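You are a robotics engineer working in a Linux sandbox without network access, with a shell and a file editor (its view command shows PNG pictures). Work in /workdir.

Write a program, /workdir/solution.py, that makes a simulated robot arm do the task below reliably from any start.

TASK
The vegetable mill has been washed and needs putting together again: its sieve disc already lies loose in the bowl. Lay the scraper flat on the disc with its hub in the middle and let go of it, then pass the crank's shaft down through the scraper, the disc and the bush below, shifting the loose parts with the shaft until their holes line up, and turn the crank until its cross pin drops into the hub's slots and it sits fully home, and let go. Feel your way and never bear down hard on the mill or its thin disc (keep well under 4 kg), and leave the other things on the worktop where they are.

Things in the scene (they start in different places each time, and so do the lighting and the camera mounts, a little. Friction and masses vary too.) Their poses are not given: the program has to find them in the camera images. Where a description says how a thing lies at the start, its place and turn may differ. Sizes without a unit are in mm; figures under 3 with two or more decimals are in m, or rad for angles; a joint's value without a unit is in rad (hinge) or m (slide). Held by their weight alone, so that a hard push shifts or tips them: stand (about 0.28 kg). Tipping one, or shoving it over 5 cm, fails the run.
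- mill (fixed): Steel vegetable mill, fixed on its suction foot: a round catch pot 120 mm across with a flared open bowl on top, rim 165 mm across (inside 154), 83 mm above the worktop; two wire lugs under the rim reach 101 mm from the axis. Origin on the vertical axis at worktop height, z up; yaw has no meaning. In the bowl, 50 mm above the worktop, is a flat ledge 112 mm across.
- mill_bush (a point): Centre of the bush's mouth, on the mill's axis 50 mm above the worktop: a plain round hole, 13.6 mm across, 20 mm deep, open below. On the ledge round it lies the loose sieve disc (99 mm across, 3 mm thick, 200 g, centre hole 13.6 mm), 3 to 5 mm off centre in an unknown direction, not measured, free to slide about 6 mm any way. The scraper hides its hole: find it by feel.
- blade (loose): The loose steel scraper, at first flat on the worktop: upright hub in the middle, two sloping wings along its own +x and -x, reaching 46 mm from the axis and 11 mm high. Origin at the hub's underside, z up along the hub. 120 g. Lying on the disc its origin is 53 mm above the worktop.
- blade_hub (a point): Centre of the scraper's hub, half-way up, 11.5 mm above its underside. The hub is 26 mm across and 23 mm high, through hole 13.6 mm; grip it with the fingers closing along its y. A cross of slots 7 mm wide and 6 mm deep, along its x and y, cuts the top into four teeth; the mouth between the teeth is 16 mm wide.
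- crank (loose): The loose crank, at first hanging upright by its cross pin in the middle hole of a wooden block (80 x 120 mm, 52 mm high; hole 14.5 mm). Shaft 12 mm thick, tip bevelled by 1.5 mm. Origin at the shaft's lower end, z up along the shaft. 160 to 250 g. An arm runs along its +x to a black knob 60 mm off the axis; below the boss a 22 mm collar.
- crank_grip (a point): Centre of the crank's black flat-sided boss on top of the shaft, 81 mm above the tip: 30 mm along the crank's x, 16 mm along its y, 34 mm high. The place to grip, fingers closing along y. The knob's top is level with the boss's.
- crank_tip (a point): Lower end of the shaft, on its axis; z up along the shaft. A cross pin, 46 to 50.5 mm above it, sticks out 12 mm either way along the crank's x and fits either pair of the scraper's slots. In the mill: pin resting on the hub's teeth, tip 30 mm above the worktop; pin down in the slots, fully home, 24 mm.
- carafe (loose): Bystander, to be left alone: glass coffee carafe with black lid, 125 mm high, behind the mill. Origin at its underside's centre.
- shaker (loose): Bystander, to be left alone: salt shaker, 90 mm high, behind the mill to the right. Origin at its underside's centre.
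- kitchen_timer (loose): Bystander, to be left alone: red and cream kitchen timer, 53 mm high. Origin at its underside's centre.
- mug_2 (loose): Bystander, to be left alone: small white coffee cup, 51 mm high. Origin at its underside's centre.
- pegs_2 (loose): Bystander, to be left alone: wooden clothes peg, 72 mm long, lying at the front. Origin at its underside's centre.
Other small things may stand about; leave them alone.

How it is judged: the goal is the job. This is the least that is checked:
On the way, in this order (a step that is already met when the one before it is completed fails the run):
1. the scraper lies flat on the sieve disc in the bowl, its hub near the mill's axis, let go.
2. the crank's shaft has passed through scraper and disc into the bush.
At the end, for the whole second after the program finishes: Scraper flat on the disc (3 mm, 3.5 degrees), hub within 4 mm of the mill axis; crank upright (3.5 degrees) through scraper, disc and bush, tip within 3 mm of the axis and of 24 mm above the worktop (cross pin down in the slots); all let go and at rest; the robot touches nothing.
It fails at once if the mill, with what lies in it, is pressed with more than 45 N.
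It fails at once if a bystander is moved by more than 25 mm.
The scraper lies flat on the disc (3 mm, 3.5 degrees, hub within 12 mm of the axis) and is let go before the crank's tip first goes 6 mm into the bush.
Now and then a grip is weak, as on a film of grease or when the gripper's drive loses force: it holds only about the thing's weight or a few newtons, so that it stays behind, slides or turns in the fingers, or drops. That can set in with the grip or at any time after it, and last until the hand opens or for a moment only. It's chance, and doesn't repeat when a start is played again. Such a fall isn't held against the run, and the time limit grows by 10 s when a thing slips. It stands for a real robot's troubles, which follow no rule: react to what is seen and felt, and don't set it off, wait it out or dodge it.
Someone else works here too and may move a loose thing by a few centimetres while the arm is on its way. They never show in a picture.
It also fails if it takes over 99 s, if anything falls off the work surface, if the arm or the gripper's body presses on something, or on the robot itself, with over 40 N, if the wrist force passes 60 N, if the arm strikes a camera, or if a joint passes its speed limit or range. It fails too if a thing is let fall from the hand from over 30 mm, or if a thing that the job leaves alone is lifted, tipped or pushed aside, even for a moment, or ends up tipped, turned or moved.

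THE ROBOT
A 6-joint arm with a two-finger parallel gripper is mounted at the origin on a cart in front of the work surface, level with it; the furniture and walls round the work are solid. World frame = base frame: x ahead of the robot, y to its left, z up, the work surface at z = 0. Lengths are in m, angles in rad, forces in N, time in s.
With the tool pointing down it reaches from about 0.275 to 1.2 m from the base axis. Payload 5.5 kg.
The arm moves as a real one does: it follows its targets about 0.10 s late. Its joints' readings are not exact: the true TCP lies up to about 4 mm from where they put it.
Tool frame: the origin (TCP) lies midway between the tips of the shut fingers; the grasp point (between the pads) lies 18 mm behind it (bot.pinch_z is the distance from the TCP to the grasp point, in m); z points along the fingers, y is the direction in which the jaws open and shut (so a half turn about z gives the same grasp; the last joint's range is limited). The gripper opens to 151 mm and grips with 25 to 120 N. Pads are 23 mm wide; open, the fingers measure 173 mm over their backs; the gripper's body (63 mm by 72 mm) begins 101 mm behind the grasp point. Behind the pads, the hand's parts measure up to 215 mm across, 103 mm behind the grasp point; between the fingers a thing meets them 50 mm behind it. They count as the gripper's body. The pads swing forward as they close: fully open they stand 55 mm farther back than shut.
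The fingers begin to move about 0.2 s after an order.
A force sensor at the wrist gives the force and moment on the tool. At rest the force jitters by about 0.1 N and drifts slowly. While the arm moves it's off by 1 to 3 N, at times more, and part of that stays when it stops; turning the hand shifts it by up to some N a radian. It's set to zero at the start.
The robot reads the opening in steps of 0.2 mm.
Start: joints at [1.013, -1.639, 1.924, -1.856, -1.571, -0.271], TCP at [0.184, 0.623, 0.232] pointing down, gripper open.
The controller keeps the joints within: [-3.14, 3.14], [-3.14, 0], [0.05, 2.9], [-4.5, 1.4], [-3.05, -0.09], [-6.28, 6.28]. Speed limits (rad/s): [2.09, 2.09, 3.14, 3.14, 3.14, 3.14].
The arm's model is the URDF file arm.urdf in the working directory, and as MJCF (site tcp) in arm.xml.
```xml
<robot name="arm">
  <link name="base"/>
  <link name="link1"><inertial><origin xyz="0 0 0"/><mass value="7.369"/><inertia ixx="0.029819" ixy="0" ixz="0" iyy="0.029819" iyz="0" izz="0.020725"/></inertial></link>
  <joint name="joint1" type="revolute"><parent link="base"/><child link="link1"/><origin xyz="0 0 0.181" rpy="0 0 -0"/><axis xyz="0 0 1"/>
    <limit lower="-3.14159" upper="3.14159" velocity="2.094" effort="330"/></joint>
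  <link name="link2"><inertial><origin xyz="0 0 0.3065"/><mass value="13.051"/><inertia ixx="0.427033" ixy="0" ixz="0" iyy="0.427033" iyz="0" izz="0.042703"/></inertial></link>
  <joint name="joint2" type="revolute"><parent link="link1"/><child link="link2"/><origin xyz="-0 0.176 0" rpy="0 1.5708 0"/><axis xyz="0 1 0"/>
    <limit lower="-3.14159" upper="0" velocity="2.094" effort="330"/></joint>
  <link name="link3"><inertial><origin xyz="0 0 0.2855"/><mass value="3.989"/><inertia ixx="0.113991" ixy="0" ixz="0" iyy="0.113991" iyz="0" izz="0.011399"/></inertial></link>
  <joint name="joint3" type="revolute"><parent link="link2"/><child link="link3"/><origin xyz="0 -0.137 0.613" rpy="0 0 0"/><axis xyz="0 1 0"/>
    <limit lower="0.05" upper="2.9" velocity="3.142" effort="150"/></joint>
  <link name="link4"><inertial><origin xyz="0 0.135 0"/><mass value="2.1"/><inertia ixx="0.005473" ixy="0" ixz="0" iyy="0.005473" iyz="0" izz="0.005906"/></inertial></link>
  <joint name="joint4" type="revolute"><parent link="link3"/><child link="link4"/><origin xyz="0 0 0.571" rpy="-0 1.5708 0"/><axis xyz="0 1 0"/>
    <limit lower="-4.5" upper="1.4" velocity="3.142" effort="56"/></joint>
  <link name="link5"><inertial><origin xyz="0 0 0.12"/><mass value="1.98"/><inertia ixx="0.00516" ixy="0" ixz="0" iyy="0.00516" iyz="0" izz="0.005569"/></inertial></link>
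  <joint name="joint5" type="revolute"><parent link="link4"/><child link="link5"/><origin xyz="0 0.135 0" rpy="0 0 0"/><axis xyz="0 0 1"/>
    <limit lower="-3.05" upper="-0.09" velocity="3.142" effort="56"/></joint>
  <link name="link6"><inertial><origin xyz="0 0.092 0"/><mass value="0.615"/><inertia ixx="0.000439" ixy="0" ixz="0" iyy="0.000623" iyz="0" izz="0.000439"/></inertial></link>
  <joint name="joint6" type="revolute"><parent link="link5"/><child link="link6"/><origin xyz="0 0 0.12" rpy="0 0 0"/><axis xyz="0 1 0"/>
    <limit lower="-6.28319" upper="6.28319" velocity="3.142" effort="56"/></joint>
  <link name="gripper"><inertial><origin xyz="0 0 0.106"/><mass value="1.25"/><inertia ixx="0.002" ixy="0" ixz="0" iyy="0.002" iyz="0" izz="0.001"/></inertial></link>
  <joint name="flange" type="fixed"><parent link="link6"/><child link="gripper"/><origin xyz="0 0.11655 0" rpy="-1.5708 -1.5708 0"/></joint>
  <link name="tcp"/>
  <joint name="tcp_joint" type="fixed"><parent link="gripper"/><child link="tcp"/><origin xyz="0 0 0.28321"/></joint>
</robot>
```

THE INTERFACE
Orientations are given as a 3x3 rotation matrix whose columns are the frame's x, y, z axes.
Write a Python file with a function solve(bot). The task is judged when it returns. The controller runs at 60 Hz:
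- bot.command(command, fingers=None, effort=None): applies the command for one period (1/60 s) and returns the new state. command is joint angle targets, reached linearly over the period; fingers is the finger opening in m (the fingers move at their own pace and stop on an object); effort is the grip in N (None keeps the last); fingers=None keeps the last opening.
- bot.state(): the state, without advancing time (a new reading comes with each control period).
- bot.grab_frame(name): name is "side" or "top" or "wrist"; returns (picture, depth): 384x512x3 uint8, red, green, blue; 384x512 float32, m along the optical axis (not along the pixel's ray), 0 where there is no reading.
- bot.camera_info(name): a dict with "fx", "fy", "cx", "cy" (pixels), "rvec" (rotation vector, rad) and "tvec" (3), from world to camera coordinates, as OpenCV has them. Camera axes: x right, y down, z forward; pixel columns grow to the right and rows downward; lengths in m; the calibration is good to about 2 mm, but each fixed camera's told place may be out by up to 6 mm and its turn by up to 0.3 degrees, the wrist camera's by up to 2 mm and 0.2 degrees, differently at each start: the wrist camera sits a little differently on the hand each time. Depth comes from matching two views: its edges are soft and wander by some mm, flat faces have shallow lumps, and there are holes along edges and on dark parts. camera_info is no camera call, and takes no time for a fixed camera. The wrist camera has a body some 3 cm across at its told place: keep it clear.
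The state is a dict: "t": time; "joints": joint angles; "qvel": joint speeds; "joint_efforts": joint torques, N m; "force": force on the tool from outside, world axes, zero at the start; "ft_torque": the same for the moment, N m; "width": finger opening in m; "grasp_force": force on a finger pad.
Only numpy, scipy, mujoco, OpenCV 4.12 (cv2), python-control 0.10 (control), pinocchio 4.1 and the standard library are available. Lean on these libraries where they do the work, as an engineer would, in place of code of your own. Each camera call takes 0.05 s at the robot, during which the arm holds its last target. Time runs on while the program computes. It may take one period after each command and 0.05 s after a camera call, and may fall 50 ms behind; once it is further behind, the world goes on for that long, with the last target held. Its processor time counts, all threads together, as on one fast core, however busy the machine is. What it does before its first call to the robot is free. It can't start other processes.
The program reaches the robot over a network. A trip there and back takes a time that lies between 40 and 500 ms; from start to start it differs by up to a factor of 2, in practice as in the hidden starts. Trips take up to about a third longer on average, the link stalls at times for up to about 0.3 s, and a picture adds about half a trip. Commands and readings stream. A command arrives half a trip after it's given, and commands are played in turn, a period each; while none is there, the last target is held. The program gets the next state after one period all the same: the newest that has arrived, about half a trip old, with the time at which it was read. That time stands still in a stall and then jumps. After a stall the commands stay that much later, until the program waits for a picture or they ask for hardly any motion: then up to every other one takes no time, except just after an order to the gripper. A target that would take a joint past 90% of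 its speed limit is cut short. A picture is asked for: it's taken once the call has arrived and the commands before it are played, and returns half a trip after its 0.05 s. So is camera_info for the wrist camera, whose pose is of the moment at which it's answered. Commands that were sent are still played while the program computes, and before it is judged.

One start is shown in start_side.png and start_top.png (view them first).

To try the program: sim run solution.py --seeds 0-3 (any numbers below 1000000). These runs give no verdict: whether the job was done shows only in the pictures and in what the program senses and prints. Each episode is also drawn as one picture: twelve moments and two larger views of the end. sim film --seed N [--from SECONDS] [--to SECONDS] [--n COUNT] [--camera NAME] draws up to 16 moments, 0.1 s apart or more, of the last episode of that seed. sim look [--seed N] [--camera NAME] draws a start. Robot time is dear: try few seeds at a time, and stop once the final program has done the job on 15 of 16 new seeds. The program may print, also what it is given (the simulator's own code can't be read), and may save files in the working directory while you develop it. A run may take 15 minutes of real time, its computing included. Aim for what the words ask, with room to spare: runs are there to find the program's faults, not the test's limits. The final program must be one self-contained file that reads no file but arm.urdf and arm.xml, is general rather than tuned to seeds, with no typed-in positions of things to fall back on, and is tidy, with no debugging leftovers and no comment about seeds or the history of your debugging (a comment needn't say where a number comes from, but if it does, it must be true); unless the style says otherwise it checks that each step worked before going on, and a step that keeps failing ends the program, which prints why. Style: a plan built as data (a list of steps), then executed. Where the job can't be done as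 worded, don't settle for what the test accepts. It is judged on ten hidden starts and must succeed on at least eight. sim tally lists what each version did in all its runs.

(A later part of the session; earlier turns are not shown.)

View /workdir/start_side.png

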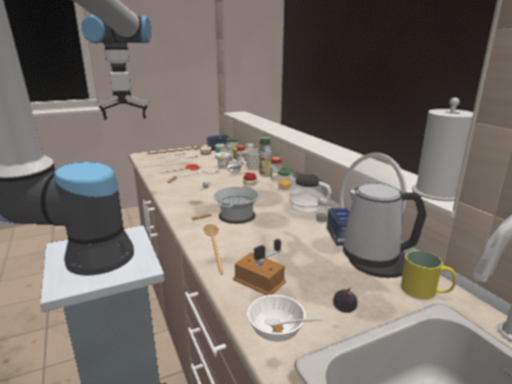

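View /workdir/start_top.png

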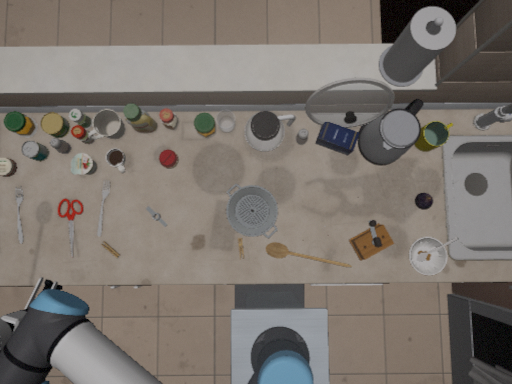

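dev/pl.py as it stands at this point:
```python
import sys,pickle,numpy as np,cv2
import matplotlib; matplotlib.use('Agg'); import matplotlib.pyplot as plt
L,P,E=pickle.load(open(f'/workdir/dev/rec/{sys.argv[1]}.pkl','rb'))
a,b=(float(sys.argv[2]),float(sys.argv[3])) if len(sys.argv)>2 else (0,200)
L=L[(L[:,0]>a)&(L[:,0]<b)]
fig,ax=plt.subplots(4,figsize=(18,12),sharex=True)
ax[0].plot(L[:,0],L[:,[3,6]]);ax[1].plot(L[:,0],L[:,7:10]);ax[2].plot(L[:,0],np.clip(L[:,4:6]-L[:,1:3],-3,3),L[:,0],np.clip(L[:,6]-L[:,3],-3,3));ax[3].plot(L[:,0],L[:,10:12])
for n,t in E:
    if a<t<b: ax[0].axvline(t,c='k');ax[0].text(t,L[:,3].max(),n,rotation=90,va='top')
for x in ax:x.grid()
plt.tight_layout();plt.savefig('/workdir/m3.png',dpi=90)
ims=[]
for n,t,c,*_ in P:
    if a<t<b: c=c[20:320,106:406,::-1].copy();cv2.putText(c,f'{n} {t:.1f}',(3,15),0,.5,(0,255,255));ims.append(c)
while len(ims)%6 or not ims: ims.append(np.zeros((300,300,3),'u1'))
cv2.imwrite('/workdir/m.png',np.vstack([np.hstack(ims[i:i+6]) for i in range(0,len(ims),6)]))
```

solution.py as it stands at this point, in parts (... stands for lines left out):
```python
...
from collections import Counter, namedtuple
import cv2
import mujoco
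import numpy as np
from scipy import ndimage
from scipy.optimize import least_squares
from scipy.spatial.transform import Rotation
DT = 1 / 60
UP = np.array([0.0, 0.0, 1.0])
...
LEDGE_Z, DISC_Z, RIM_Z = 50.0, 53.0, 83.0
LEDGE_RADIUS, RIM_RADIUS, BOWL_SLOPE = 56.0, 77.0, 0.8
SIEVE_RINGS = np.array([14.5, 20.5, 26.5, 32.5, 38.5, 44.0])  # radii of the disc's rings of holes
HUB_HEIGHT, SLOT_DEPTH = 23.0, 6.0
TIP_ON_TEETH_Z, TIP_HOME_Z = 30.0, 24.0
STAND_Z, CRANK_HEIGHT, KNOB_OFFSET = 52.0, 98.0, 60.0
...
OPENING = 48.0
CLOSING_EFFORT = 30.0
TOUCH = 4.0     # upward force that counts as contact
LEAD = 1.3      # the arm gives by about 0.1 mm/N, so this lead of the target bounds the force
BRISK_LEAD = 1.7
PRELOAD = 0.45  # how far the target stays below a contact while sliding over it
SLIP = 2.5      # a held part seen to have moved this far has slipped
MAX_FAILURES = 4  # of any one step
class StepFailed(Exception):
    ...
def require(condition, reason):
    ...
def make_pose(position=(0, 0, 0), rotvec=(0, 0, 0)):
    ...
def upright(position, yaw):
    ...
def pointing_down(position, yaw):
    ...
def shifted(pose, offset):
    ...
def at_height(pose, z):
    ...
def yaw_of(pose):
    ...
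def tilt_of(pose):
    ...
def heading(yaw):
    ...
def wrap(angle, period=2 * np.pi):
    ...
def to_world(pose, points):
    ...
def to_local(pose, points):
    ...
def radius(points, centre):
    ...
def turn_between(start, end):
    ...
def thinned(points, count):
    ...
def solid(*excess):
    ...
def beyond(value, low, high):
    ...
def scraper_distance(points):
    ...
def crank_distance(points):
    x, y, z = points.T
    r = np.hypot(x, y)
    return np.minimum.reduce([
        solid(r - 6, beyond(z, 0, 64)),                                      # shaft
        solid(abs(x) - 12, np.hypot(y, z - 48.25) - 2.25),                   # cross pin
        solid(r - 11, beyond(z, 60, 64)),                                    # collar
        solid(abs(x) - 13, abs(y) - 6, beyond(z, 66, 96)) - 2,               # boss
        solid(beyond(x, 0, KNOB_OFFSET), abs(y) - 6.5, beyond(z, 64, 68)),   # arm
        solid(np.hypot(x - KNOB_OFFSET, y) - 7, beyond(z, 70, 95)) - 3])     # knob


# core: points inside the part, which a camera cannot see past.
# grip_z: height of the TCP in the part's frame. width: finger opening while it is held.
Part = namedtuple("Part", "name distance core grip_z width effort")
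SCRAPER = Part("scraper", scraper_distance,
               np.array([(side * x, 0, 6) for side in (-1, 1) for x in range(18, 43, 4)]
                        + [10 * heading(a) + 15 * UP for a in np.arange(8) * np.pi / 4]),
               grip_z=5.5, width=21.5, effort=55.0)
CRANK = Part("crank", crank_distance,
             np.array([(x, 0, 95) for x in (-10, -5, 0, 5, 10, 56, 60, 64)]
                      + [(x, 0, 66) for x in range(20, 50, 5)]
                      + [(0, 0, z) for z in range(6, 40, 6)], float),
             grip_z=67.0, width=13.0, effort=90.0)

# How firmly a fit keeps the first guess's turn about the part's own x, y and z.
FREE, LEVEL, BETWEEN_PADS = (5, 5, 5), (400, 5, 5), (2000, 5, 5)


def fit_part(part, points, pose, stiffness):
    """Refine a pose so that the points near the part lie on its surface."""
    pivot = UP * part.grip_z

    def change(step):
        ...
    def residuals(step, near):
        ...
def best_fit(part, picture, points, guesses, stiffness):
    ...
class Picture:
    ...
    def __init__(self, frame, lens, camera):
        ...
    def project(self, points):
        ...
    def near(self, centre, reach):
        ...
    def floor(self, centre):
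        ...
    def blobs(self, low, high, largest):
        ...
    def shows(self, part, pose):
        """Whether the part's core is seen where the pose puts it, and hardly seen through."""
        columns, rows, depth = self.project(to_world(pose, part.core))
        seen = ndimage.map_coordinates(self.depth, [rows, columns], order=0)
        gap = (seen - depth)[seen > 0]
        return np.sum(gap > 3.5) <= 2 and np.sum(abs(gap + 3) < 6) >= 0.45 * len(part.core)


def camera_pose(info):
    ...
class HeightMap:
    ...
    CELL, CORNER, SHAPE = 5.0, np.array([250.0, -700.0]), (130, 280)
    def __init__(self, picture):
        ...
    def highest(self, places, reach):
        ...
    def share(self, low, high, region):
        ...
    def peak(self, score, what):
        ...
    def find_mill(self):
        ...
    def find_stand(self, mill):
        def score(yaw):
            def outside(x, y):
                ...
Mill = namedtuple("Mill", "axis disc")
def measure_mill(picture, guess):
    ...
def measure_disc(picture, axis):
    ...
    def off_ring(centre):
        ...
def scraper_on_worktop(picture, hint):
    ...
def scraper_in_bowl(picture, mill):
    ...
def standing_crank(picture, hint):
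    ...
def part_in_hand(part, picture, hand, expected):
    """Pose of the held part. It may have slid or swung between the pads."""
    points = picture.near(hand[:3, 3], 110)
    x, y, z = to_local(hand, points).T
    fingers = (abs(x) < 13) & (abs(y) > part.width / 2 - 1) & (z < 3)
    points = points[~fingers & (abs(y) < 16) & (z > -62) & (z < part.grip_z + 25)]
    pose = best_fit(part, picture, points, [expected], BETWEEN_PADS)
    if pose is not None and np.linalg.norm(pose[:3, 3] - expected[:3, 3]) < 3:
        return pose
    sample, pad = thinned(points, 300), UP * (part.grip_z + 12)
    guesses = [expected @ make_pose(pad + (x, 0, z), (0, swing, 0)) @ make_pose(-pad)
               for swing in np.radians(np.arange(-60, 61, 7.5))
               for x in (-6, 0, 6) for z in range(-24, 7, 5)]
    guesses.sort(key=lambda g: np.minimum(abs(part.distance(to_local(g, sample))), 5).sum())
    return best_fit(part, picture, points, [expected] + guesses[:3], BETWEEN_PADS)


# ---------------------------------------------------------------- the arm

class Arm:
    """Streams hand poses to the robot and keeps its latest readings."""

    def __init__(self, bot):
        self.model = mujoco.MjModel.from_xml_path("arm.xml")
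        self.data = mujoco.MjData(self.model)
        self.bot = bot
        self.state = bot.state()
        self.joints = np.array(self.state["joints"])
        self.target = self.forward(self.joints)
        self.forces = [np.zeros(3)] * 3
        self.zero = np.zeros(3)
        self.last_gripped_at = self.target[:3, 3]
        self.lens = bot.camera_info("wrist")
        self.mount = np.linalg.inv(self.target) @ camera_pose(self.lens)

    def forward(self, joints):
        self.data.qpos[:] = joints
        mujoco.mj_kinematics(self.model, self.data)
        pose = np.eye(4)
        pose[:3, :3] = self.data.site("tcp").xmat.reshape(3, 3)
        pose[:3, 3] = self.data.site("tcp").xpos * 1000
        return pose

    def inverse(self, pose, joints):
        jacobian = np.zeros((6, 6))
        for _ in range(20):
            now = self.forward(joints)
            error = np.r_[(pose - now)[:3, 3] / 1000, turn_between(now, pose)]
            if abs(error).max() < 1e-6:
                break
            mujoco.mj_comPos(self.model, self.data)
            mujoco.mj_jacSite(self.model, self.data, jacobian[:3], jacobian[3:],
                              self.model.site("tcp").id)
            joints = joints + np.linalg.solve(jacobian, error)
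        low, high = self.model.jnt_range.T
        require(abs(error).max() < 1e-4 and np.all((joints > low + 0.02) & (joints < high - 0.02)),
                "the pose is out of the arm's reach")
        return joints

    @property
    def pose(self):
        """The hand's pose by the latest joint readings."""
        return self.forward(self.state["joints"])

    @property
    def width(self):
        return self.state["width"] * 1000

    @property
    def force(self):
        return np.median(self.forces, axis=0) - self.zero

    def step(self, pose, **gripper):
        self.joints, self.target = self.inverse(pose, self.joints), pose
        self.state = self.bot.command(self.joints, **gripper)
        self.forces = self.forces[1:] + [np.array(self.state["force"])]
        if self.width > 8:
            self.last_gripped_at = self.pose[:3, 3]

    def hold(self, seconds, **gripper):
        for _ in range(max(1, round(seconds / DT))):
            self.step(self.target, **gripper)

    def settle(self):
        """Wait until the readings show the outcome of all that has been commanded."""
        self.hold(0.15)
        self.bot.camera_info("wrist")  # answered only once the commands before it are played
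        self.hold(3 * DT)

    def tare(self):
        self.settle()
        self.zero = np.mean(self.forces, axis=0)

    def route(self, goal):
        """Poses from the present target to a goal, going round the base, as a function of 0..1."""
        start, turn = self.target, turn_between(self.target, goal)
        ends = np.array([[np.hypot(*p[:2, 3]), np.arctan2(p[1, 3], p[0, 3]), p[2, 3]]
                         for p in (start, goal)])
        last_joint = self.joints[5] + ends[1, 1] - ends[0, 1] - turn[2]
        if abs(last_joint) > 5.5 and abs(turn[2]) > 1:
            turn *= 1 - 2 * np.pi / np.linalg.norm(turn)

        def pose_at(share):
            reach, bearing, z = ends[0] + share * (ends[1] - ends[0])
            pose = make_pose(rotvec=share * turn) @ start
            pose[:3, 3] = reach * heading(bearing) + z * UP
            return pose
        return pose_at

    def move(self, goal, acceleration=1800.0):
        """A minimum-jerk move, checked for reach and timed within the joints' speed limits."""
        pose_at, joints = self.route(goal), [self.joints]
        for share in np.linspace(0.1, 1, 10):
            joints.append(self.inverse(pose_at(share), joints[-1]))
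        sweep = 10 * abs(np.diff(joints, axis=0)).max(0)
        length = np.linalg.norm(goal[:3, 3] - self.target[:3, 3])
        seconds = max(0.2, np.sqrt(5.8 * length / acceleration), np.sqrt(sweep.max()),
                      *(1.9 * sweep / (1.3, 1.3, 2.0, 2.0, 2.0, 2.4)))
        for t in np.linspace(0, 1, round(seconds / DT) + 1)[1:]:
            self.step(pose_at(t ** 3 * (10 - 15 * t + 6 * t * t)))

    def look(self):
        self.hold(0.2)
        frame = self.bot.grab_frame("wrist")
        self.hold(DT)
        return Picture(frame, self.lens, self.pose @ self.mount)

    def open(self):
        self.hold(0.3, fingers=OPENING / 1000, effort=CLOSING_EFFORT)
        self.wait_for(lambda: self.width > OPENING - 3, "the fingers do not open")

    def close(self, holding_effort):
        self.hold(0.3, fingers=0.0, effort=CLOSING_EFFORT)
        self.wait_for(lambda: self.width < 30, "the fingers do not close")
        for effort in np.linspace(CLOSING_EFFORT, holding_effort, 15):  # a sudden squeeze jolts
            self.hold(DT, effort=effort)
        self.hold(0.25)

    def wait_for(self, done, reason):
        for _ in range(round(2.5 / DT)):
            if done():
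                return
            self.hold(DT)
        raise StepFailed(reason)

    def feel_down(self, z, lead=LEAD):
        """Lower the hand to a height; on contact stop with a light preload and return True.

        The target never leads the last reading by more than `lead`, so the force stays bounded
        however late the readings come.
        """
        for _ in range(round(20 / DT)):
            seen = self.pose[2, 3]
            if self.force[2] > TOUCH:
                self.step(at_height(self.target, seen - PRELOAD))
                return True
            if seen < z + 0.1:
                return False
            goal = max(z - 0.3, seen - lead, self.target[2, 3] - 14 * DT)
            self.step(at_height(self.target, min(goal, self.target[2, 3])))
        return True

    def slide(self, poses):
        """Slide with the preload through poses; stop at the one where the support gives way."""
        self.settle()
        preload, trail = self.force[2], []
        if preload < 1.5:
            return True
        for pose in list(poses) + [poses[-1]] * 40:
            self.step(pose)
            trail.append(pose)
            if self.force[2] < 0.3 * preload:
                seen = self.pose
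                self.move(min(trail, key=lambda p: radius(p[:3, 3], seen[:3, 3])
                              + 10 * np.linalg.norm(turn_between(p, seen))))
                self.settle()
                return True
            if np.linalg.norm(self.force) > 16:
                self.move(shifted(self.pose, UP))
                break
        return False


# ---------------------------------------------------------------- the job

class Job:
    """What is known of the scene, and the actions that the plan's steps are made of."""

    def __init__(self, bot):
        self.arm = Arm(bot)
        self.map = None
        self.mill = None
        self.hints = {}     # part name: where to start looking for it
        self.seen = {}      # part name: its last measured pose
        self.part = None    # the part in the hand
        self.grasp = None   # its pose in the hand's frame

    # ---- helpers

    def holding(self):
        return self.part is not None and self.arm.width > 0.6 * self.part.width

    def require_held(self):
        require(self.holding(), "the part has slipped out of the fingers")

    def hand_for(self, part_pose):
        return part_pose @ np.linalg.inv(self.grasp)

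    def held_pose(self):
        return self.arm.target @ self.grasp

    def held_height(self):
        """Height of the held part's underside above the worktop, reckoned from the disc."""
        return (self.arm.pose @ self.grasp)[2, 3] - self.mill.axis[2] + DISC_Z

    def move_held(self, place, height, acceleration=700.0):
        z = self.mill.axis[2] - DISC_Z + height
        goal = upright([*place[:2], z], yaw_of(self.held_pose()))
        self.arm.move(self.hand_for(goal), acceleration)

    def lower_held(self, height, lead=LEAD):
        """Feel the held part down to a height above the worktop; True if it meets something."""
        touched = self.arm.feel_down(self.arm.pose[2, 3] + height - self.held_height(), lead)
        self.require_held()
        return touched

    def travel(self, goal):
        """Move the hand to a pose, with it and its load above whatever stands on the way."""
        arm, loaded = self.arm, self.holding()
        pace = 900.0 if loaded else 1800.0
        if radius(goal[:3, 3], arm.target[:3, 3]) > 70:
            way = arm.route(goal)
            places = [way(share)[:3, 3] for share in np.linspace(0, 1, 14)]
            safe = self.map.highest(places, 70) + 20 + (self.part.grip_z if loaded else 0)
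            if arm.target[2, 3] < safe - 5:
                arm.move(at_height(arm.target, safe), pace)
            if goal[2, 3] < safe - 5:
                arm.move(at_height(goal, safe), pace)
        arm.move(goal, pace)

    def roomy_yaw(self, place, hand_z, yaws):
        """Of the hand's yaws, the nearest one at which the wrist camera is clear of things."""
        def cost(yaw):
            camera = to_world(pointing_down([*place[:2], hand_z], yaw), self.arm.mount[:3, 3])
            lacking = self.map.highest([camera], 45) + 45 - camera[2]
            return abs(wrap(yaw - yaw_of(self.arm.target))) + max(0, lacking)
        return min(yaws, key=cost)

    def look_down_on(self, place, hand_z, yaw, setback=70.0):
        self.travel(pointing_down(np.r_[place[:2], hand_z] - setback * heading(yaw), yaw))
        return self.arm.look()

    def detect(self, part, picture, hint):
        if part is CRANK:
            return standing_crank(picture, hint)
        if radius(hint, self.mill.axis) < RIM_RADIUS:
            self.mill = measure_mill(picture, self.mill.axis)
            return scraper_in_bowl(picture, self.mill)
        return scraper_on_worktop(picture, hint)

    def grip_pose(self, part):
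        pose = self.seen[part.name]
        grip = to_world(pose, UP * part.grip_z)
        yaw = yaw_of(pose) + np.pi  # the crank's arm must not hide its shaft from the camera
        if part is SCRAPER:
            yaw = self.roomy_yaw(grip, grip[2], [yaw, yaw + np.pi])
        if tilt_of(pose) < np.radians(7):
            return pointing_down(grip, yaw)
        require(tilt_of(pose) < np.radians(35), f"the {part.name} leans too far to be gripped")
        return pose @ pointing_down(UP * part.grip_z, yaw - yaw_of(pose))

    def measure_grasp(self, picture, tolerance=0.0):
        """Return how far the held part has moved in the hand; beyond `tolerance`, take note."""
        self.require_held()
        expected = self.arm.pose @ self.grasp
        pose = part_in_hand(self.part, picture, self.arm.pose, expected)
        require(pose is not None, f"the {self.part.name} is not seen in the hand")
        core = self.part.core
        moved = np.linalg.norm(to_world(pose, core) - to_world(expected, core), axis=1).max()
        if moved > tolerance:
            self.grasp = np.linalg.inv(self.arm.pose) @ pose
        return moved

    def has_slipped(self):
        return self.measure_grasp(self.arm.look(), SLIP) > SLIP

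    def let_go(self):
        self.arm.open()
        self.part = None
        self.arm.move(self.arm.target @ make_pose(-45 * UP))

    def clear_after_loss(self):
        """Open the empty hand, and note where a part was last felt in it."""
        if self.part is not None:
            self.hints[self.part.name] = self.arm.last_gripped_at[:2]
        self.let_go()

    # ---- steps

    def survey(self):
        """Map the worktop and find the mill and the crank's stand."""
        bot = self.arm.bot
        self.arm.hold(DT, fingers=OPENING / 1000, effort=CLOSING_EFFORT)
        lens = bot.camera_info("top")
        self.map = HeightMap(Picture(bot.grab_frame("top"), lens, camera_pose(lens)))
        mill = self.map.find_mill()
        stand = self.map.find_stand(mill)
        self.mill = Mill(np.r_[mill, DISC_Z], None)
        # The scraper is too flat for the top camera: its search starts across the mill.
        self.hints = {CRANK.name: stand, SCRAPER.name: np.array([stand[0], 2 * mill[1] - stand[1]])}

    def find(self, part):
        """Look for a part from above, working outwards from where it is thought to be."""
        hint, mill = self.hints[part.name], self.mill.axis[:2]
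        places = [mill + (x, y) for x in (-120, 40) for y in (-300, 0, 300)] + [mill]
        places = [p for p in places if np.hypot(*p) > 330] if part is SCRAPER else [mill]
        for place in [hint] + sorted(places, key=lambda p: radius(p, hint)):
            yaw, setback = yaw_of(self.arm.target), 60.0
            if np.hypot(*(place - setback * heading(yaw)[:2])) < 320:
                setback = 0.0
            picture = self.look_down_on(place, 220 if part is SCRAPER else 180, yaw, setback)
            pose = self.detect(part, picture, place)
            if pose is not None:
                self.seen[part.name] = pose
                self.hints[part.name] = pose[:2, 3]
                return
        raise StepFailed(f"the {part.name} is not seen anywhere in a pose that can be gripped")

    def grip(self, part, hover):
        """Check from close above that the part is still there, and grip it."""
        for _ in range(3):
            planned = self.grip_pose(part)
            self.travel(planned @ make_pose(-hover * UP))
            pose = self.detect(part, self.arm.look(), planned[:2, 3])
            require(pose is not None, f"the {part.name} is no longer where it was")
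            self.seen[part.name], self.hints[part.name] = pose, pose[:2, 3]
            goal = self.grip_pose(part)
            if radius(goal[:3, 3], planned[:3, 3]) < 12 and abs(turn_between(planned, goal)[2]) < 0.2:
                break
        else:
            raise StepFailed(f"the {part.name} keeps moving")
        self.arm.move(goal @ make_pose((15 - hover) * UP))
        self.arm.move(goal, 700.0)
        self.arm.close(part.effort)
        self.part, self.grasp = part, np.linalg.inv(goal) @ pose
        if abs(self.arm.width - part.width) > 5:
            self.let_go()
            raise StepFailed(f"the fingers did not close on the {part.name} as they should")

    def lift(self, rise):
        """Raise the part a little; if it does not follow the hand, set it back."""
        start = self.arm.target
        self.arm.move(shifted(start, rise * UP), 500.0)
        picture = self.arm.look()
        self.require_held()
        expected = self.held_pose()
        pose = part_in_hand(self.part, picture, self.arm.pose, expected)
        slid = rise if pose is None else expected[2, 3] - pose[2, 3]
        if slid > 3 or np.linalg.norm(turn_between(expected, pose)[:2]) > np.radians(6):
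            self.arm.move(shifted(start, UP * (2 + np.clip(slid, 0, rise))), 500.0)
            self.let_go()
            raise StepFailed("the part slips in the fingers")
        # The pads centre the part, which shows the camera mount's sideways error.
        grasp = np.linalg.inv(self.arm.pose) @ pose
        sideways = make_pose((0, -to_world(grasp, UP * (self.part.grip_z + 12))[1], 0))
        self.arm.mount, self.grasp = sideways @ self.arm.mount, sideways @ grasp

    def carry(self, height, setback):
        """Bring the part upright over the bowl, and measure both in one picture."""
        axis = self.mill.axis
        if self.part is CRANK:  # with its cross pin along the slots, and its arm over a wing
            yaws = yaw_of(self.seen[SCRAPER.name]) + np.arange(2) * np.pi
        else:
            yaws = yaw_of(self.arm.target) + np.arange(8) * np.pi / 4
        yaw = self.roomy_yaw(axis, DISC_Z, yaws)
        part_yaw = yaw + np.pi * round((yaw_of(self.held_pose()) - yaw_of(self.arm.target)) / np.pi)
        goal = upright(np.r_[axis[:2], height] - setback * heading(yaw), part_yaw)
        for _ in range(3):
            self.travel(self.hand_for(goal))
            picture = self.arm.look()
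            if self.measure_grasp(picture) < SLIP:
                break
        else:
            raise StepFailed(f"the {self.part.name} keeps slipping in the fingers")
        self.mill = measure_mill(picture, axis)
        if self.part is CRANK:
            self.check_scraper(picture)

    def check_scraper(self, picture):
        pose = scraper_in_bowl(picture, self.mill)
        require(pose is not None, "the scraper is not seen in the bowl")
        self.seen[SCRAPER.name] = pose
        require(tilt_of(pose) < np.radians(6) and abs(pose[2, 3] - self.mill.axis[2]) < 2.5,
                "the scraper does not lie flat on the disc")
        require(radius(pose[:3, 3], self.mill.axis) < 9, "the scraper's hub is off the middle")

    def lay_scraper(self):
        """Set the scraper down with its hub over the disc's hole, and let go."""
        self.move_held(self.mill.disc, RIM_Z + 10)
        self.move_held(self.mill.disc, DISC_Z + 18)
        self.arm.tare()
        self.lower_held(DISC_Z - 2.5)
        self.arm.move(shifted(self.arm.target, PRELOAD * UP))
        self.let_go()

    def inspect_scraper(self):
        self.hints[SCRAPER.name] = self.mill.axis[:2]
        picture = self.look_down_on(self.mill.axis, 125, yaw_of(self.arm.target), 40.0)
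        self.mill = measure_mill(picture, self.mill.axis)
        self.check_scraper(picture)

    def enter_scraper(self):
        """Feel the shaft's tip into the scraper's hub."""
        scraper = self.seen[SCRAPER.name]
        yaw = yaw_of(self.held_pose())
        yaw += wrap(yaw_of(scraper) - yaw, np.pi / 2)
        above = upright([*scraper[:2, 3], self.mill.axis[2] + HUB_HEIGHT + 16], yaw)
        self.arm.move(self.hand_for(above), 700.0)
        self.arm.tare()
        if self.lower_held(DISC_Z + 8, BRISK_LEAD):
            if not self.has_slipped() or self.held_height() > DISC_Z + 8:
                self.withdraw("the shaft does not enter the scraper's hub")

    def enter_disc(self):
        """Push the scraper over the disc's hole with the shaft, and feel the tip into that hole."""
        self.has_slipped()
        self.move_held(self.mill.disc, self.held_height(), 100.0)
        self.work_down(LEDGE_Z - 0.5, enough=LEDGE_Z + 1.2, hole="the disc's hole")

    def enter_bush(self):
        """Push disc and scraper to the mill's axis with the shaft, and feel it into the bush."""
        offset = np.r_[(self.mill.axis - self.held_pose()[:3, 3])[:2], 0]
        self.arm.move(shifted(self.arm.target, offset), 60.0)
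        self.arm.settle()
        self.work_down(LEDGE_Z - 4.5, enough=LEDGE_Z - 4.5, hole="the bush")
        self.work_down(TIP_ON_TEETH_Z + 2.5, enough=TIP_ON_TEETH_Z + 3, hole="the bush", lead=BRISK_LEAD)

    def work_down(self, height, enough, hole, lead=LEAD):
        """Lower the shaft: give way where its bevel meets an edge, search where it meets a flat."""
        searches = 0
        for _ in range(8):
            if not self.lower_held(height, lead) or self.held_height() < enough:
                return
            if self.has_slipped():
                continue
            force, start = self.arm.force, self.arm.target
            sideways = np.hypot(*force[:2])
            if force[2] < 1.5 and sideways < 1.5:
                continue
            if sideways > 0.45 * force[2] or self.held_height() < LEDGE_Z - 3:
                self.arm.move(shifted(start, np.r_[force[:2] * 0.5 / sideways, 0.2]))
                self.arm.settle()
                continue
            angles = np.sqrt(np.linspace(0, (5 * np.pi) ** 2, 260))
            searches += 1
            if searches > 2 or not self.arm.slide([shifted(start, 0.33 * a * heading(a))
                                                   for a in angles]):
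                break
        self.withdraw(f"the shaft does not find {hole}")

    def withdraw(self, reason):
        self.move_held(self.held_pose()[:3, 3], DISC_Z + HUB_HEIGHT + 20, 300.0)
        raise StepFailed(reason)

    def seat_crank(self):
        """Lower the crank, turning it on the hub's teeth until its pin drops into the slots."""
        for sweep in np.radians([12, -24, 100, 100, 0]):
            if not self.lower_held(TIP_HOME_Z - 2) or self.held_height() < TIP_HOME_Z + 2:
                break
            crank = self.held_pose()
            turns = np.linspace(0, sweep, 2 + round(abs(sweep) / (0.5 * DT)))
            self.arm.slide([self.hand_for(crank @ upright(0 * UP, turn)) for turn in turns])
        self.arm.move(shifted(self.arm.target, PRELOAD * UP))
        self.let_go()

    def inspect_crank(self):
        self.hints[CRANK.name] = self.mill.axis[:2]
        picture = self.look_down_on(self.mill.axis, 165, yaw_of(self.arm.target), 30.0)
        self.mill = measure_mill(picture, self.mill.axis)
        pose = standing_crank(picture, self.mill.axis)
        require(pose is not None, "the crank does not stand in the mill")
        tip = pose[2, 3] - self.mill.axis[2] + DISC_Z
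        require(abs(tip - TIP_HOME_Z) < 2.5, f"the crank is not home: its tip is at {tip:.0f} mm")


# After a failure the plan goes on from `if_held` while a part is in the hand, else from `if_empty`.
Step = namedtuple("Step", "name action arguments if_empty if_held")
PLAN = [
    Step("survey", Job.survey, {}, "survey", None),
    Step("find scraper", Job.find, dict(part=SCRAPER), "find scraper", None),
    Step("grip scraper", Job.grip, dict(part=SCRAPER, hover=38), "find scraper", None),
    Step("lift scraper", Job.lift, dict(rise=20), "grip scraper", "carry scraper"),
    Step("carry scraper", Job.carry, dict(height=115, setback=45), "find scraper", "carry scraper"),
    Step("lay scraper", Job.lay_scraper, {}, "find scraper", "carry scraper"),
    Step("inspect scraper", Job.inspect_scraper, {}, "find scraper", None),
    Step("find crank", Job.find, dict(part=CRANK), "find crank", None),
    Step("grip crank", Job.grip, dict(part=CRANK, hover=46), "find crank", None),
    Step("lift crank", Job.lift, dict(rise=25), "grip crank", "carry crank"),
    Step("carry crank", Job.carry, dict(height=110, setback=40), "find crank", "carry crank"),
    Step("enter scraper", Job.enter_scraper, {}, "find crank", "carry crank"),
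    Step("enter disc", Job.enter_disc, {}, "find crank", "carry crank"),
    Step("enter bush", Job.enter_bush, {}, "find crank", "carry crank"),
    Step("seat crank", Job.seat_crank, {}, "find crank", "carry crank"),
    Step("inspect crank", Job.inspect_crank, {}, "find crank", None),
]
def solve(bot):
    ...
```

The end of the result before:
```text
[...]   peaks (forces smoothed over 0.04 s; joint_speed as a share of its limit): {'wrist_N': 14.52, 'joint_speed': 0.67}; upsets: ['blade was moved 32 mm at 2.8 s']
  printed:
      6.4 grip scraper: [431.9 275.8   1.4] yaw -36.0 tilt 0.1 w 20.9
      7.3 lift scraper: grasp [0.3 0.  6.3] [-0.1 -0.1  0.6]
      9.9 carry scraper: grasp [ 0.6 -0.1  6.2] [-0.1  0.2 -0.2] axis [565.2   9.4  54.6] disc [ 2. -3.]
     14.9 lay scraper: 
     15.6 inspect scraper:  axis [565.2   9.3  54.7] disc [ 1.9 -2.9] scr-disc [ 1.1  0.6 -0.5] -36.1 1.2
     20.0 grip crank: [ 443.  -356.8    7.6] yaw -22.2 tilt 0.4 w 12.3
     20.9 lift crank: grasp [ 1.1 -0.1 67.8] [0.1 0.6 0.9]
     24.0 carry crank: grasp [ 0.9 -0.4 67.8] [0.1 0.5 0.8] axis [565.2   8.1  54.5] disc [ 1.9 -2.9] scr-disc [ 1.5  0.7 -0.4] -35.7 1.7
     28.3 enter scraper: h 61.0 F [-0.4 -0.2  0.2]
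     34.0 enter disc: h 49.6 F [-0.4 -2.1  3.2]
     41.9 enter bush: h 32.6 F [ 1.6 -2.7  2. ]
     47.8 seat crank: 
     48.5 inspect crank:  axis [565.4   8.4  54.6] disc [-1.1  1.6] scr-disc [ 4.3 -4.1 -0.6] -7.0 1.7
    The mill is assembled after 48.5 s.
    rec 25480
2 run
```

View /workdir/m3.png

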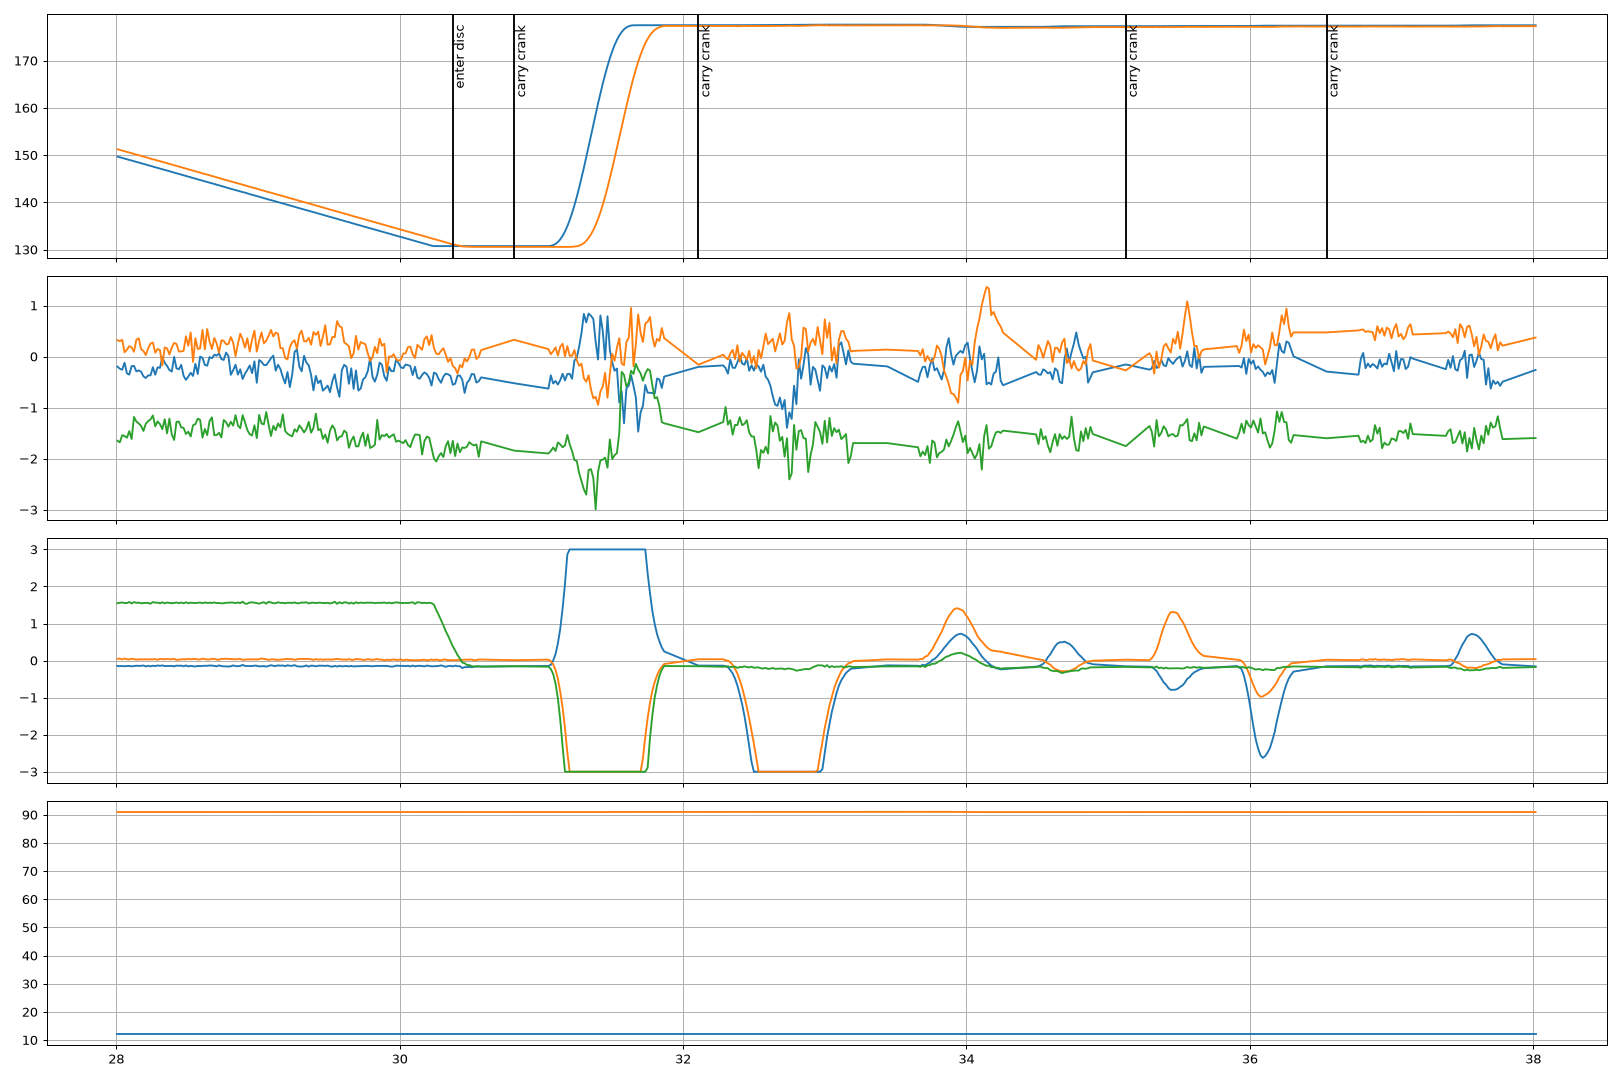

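```bash
cd /workdir; cat > dev/t2.py <<'E'
import sys,pickle,time,glob;sys.path.insert(0,'/workdir')
from solution import *
np.set_printoptions(precision=1,suppress=True,linewidth=200)
def mk(x):
    n,t,c,d,lens,cam,hand=x; return Picture((c,d/1000),lens,cam)
if __name__=='__main__':
  for key in sys.argv[1:]:
    L,P,E=pickle.load(open(f'dev/rec/{key}.pkl','rb'))
    for x in P:
      if x[0] in('lift crank','carry crank','enter disc','enter bush','enter scraper'):
        p=mk(x);hand=x[-1];e=hand@make_pose((1,0,67.6))@pointing_down(0*UP,np.pi)
        r=part_in_hand(CRANK,p,hand,e)
        c,rw,d=p.project(to_world(e,CRANK.core));seen=ndimage.map_coordinates(p.depth,[rw,c],order=0)
        print(x[0],round(x[1],1),None if r is None else ((np.linalg.inv(hand)@r)[:3,3],np.degrees(turn_between(np.eye(4),np.linalg.inv(e)@r))),np.where(seen>0,seen-d,99).round().astype(int))
E
python3 dev/t2.py 26548 75910 66116;python3 dev/pl.py 26548 20 90
```

View /workdir/m.png

```text
lift crank 22.4 (array([ 1.5,  1.6, 67.6]), array([ 0. ,  1. , -1.9])) [ -3  -3  -2  -4  -3  -2  -2  -3 -36  99 -38  -1  -3  -1 -16 -20 -34 -30 -41 -42]
carry crank 25.4 (array([ 0.9, -0.4, 67.5]), array([-0. ,  0.8, -1.9])) [ -2  -4  -4  -3  -4  -3  -3  -3 -35 -36 -35  -4  -1  -1 -16 -23 -23 -30  99  99]
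enter disc 30.8 None [ -3  -4  -3  -3  99  -3  99  99 -35 -38  99   0  -1  -2 -15 -21 -23 -28 -44 -42]
carry crank 32.1 (array([ 1. , -0.3, 67.6]), array([-0. ,  0.5, -3. ])) [ -4  -3  -4  -4  -3  -4  -2  -3 -35  99 -37  -2  -2  -1 -14 -18 -24 -29 -45 -42]
carry crank 33.4 None [ -4  -4  99  99  -3  -3  -3  99  99 -36 -36  -2  -1  -1 -15 -19 -24 -28 -44 -42]
carry crank 34.5 (array([ 1.1, -0.5, 67.6]), array([-0. ,  0.6, -1.6])) [ -2  -4  -3  -3  -3  -4  -3  -3 -36 -36 -36  -1  -3  -1 -15 -18 -21 -35 -45 -42]
carry crank 35.1 (array([ 1.3, -2.9, 67.6]), array([0. , 0.9, 0.8])) [ -3  -3  -2  -3  -4  -2  -3  -2 -36 -36 -37  -3  -1  -3 -14 -18 -23 -32 -44 -44]
carry crank 35.9 (array([ 0.9, -1.1, 67.5]), array([ 0. ,  0.8, -0.3])) [ 99  99  -3  -5  -3  -2  -4  -3 -36 -36  99  -3  -2  -2 -16 -19 -23 -30 -44  99]
carry crank 36.5 None [ -2  -2  -5  -2  -3  -2  -3  -3 -36 -37 -36  -1  -2  -1 -14 -18 -22 -31 -45 -44]
carry crank 37.4 (array([ 1.1, -1.7, 67.6]), array([ 0. ,  0.6, -0. ])) [ 99  99  -3  -4  99  -2  -4  -3 -35 -37 -37  -3  -1  -1 -15 -22 -22 -29 -45 -43]
carry crank 38.0 (array([ 1.2, -1. , 67.6]), array([ 0. ,  0.7, -0.9])) [ -3  -4  -3  -2  -3  -4  -2  -3 -37 -36 -36  -2  -1  -2 -16 -18 -23 -32 -44 -44]
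lift crank 28.4 (array([ 1.5,  2. , 74.8]), array([ 0. ,  0.4, -1.8])) [  5   6   5   4  19  99   5  99 -28 -27   7   6   5   6 -20 -30 -28 -42 -43 -44]
lift crank 33.2 (array([ 1.9, -1.1, 67.7]), array([0. , 0.6, 1.3])) [ -3  -4  -3  -4  -2  -2  -3  -4 -35 -35  99  -2   1  -2 -17 -26 -34  99 -43 -44]
carry crank 36.1 (array([ 1.4,  0.4, 67.8]), array([0. , 0.2, 0.4])) [ -4  -3  -4  -3  -3  -4  -4  -4 -36 -36 -35  -3   0  -1 -12 -20 -33 -35 -45 -43]
enter disc 41.3 (array([ 1.4,  0.4, 67.8]), array([0. , 0.4, 0.3])) [ -3  -3  -3  -3  -3  -3  -5  -3 -35 -37 -38  -1  -2  -1 -11 -15 -32 -30  99  99]
enter bush 45.0 (array([ 1.7, -0. , 67.8]), array([0. , 0.5, 1.2])) [ -4  -3  -2  -2  -3  -3  -3  -3 -37 -36 -35  -2  -1  -2 -17 -16 -32 -34 -42 -42]
enter bush 46.1 (array([ 1.8,  0.4, 67.7]), array([-0. ,  0.5,  0.8])) [ -3  -2  -3  -4  -3  -3  -3  -3 -35 -37 -37  -2  -2  -1 -19  99 -31 -33 -44 -43]
enter bush 47.3 (array([ 2.1, -0. , 67.8]), array([0. , 0.6, 0.8])) [ -4  -2  -3  -2  -3  -1  -4  -2 -36 -36 -35  -3  -2  -2 -18 -22 -33 -32 -44 -43]
lift crank 20.5 (array([ 1. ,  1.7, 72.9]), array([-0.1,  0.7, -1.5])) [  1   4   2   3   2   3   3  99 -30 -30  -7   6   5   5 -18 -27 -27 -33 -42 -41]
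lift crank 25.4 (array([ 1.3,  2. , 67.5]), array([-0. ,  0.8, -1.2])) [ -2  -4  -4  -4  -3  -2  -3  -3 -36 -37 -36  -2  -1  -1 -15 -15 -25 -23 -36 -41]
carry crank 28.4 (array([ 0.8, -0.8, 67.5]), array([-0. ,  0.6,  2.8])) [ -3  -3  -5  -3  -4  -3  -3  -3 -36 -35 -35  -3  -1   0 -15 -18 -30 -28 -38 -40]
enter scraper 28.9 (array([ 0.7, -0.8, 67.5]), array([-0. ,  0.5,  2.7])) [ -4  -3  -5  -4  99  -2  -3  -4 -36 -35 -35  -2   0  -3 -13 -16 -28 -28 -40 -41]
enter scraper 29.5 (array([ 2.3, -0.7, 74.1]), array([-0. ,  1.5,  2.3])) [  4   4   5   5   5   6   6  68 -29 -29   2   7   5   4 -23 -33 -29 -40 -42 -41]
enter scraper 30.3 (array([ 2.5, -0.5, 74. ]), array([-0. ,  1.5,  2.8])) [  4   5   4   4   5   6   6  99 -29 -28   5   7   7   7 -26 -34 -30 -40 -42 -41]
enter scraper 31.1 (array([ 2.2,  0. , 74.2]), array([0.1, 1.4, 2.1])) [  4   4   4   3   6   6   6  73 -28 -28   6   7   7   7 -22 -33 -28 -38 -40 -40]
enter scraper 31.8 (array([ 2.2, -0.1, 74.1]), array([-0. ,  1.5,  2.3])) [  4   5   3   4   4   5   7  82 -28 -27   1   6   7   6 -29 -34 -32 -42 -43 -41]
enter scraper 32.6 (array([ 2.5, -0.8, 74.1]), array([-0. ,  1.5,  2. ])) [  4   5   3   4   7   6   6  89 -28 -28   4   8   7   6 -26 -34 -31 -42 -43 -42]
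```

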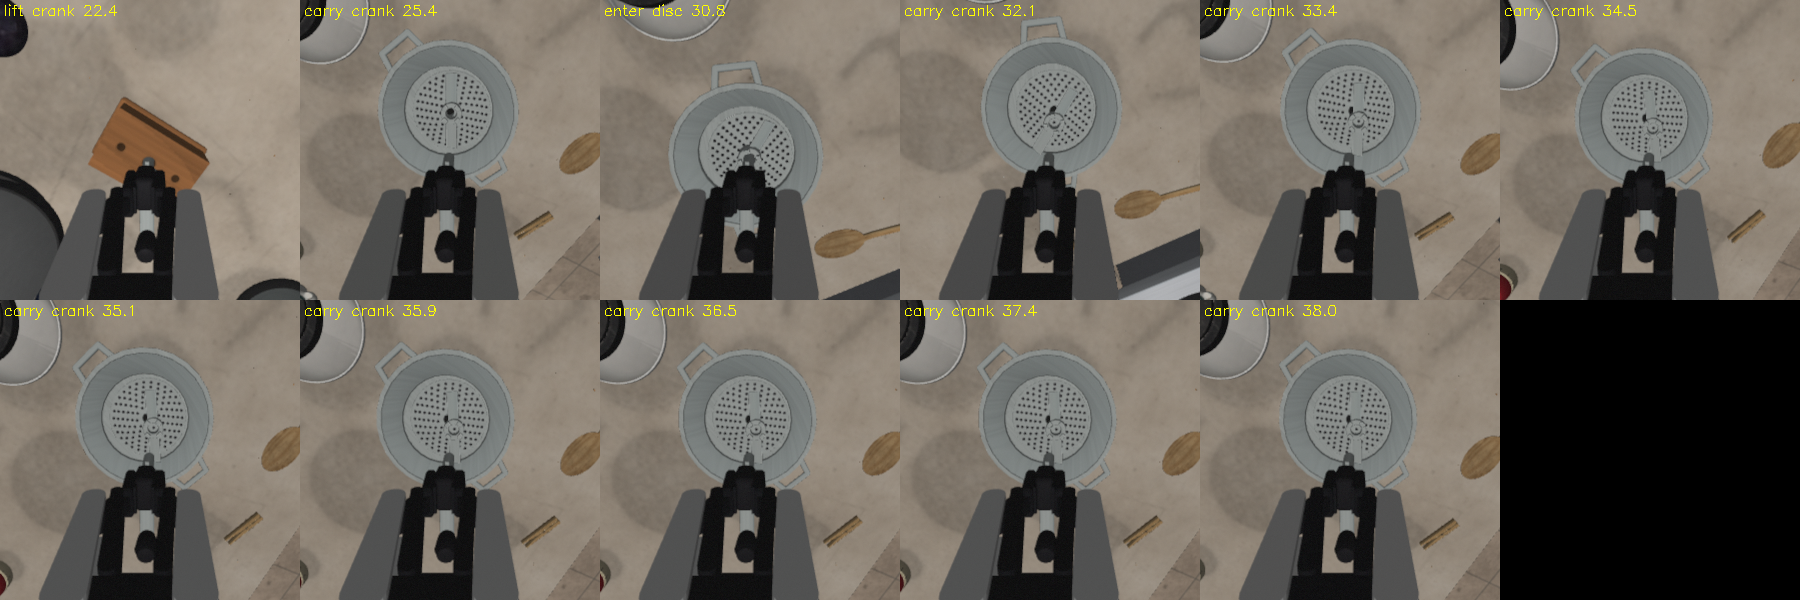

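```bash
cd /workdir; python3 - <<'E'
s=open('solution.py').read()
def rep(a,b,n=1):
    global s
    assert s.count(a)==n,a
    s=s.replace(a,b)
rep('''# grip_z: height of the TCP in the part's frame. width: finger opening while it is held.
Part = namedtuple("Part", "name distance core grip_z width effort")''','''# grip_z: height of the TCP in the part's frame. width, effort: of the fingers that hold it.
# in_hand: how firmly the pads fix its turn about its own x, y and z.
Part = namedtuple("Part", "name distance core grip_z width effort in_hand")''')
rep("effort=55.0)","effort=55.0, in_hand=(2000, 5, 5))")
rep("effort=90.0)","effort=90.0, in_hand=(2000, 5, 2000))")
rep("FREE, LEVEL, BETWEEN_PADS = (5, 5, 5), (400, 5, 5), (2000, 5, 5)","FREE, LEVEL = (5, 5, 5), (400, 5, 5)")
rep("np.sum(abs(gap + 3) < 6) >= 0.45 * len(part.core)","np.sum(abs(gap + 3) < 6) >= max(4, 0.3 * len(gap))")
a=s.index("    pose = best_fit(part, picture, points, [expected], BETWEEN_PADS)");b=s.index("# ---------------------------------------------------------------- the arm")
s=s[:a]+'''    pose = best_fit(part, picture, points, [expected], part.in_hand)
    if pose is None or np.linalg.norm(pose[:3, 3] - expected[:3, 3]) > 3:
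        sample, pad = thinned(points, 200), UP * (part.grip_z + 12)
        guesses = [expected @ make_pose(pad + (x, 0, z), (0, swing, 0)) @ make_pose(-pad)
                   for swing in np.radians(np.arange(-64, 65, 8))
                   for x in (-6, 0, 6) for z in range(-24, 7, 6)]
        guesses.sort(key=lambda g: np.minimum(abs(part.distance(to_local(g, sample))), 5).sum())
        pose = best_fit(part, picture, points, [expected] + guesses[:3], part.in_hand)
    if pose is None:
        return None
    # The part's sides are hidden, so its middle is taken from what shows beyond the pads.
    local = to_local(pose, picture.near(hand[:3, 3], 110))
    clear = (part.distance(local) < 4) & (abs(to_local(hand, to_world(pose, local))[:, 0]) > 14)
    return pose @ make_pose((0, np.mean(local[clear, 1]), 0)) if clear.sum() > 50 else pose


'''+s[b:]
rep('''        if radius(goal[:3, 3], arm.target[:3, 3]) > 70:
            way = arm.route(goal)
            places = [way(share)[:3, 3] for share in np.linspace(0, 1, 14)]
            safe = self.map.highest(places, 70) + 20 + (self.part.grip_z if loaded else 0)
            if arm.target[2, 3] < safe - 5:
                arm.move(at_height(arm.target, safe), pace)
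            if goal[2, 3] < safe - 5:
                arm.move(at_height(goal, safe), pace)
''','''        safe = goal[2, 3] if loaded else 0.0
        if radius(goal[:3, 3], arm.target[:3, 3]) > 70:
            way = arm.route(goal)
            places = [way(share)[:3, 3] for share in np.linspace(0, 1, 14)]
            safe = self.map.highest(places, 70) + 20 + (self.part.grip_z if loaded else 0)
        if arm.target[2, 3] < safe - 5:
            arm.move(at_height(arm.target, safe), pace)
        if goal[2, 3] < safe - 5:
            arm.move(at_height(goal, safe), pace)
''')
rep('''            if not self.has_slipped() or self.held_height() > DISC_Z + 8:
                self.withdraw("the shaft does not enter the scraper's hub")
''','''            require(self.has_slipped() and self.held_height() < DISC_Z + 8,
                    "the shaft does not enter the scraper's hub")
''')
a=s.index('        self.withdraw(f"the shaft does not find');b=s.index("    def seat_crank")
s=s[:a]+'        raise StepFailed(f"the shaft does not find {hole}")\n\n'+s[b:]
rep('''        require(radius(pose[:3, 3], self.mill.axis) < 9, "the scraper's hub is off the middle")
''','')
rep('''        self.mill = measure_mill(picture, self.mill.axis)
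        self.check_scraper(picture)
''','''        self.mill = measure_mill(picture, self.mill.axis)
        self.check_scraper(picture)
        require(radius(self.seen[SCRAPER.name][:3, 3], self.mill.disc) < 4,
                "the scraper's hub is off the middle")
''')
open('solution.py','w').write(s)
E
cat > dev/t3.py <<'E'
from t2 import *
for f in sorted(glob.glob('dev/rec/*.pkl')):
    L,P,E=pickle.load(open(f,'rb'));o=[]
    for x in P:
      if x[0] in('lift crank','carry crank','enter disc','enter bush','enter scraper','lift scraper','carry scraper'):
        part=SCRAPER if x[0] in('lift scraper','carry scraper') else CRANK
        p=mk(x);hand=x[-1];e=hand@make_pose((0,0,part.grip_z))@pointing_down(0*UP,np.pi)
        r=part_in_hand(part,p,hand,e)
        o.append(x[0][0]+part.name[0]+(' None' if r is None else str((np.linalg.inv(hand)@r)[:2,3])))
    print(f[8:13],*o)
E
python3 dev/t3.py
```

```text
09795 ls[-0.   0.2] cs[-0.2  0.5] lc[1.5 0.1] cc[ 1.2 -0.1] ec[1.3 0.1] ec[ 1.1 -0. ] ec[ 0.9 -0.5] ec[1.4 0.7] ec[ 0.9 -0.1] ec[ 0.8 -0.1]
251.0 ls[-0.3 -0.5] ls[ 0.5 -0.7] cs[ 0.4 -0.2] lc[1.1 0.2] cc[0.9 1.3]
25480 ls[0.3 0.6] cs[0.6 0.3] lc[1.1 0.2] cc[ 0.8 -1.2] ec[ 0.9 -1.5] ec[ 1.2 -1.3] ec[ 0.7 -1.3] ec[ 0.7 -1.4] ec[ 0.8 -1.3] ec[ 0.6 -1.8]
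26548 ls[ 0.3 -1.3] cs[ 0.4 -1.1] lc[ 1.6 -0.1] cc[ 1.  -2.2] ec[ 1.5 -1.1] cc[ 1.2 -1.3] cc[ 0.9 -1.5] cc[ 1.3 -2.1] cc[ 1.3 -1.8] cc[ 0.9 -1.9] cc[ 1.  -1.3] cc[ 1.1 -1.9] cc[ 1.3 -2.3]
39581 ls[ 0.3 -2.2] cs[0.1 0. ] lc[0.9 0.4] cc[0.2 1.9] ec[0.4 1.4]
49124 ls[-0.1  0.2] cs[-0.2  0.2] lc[0.9 0.3] cc[0.6 1. ] ec[0.6 1.1] ec[0.9 1. ] ec[1.1 0.9]
49193 ls[-0.1 -0.1] cs[ 0.5 -0.7] lc[1.5 0.2] cc[1.2 1.8] ec[1.5 2.2] ec[1.1 1.6] ec[1.4 1.5] ec[1.6 1.7]
64359 ls[ 0.5 -1. ] cs[ 0.5 -0.1] lc[ 1.1 -0. ] cc[ 0.6 -1.4] ec[ 1.  -1.3] ec[ 0.6 -0.7] ec[ 1.1 -1.3]
66116 ls[-0.1 -0.6] cs[-0.4 -0.3] lc[ 1.  -0.1] lc[ 1.3 -0.6] cc[0.8 0.9] ec[0.9 0.8] ec[2.3 1.2] ec[2.5 1. ] ec[2.2 1.4] ec[2.2 1.4] ec[2.4 1.3]
75910 ls[ 0.8 -1.2] cs[ 0.5 -0.2] lc[ 1.5 -0.4] lc[ 1.9 -0.1] cc[1.4 1.9] ec[1.4 1.6] ec[1.6 1.2] ec[1.8 1. ] ec[2.  1.4]
83340 ls[-0.3  0.1] cs[-0.3 -0.4] lc[1.4 0.1] cc[1.1 1.7] ec[1.  1.4] ec[1.3 0.9] ec[1.3 1.6]
```

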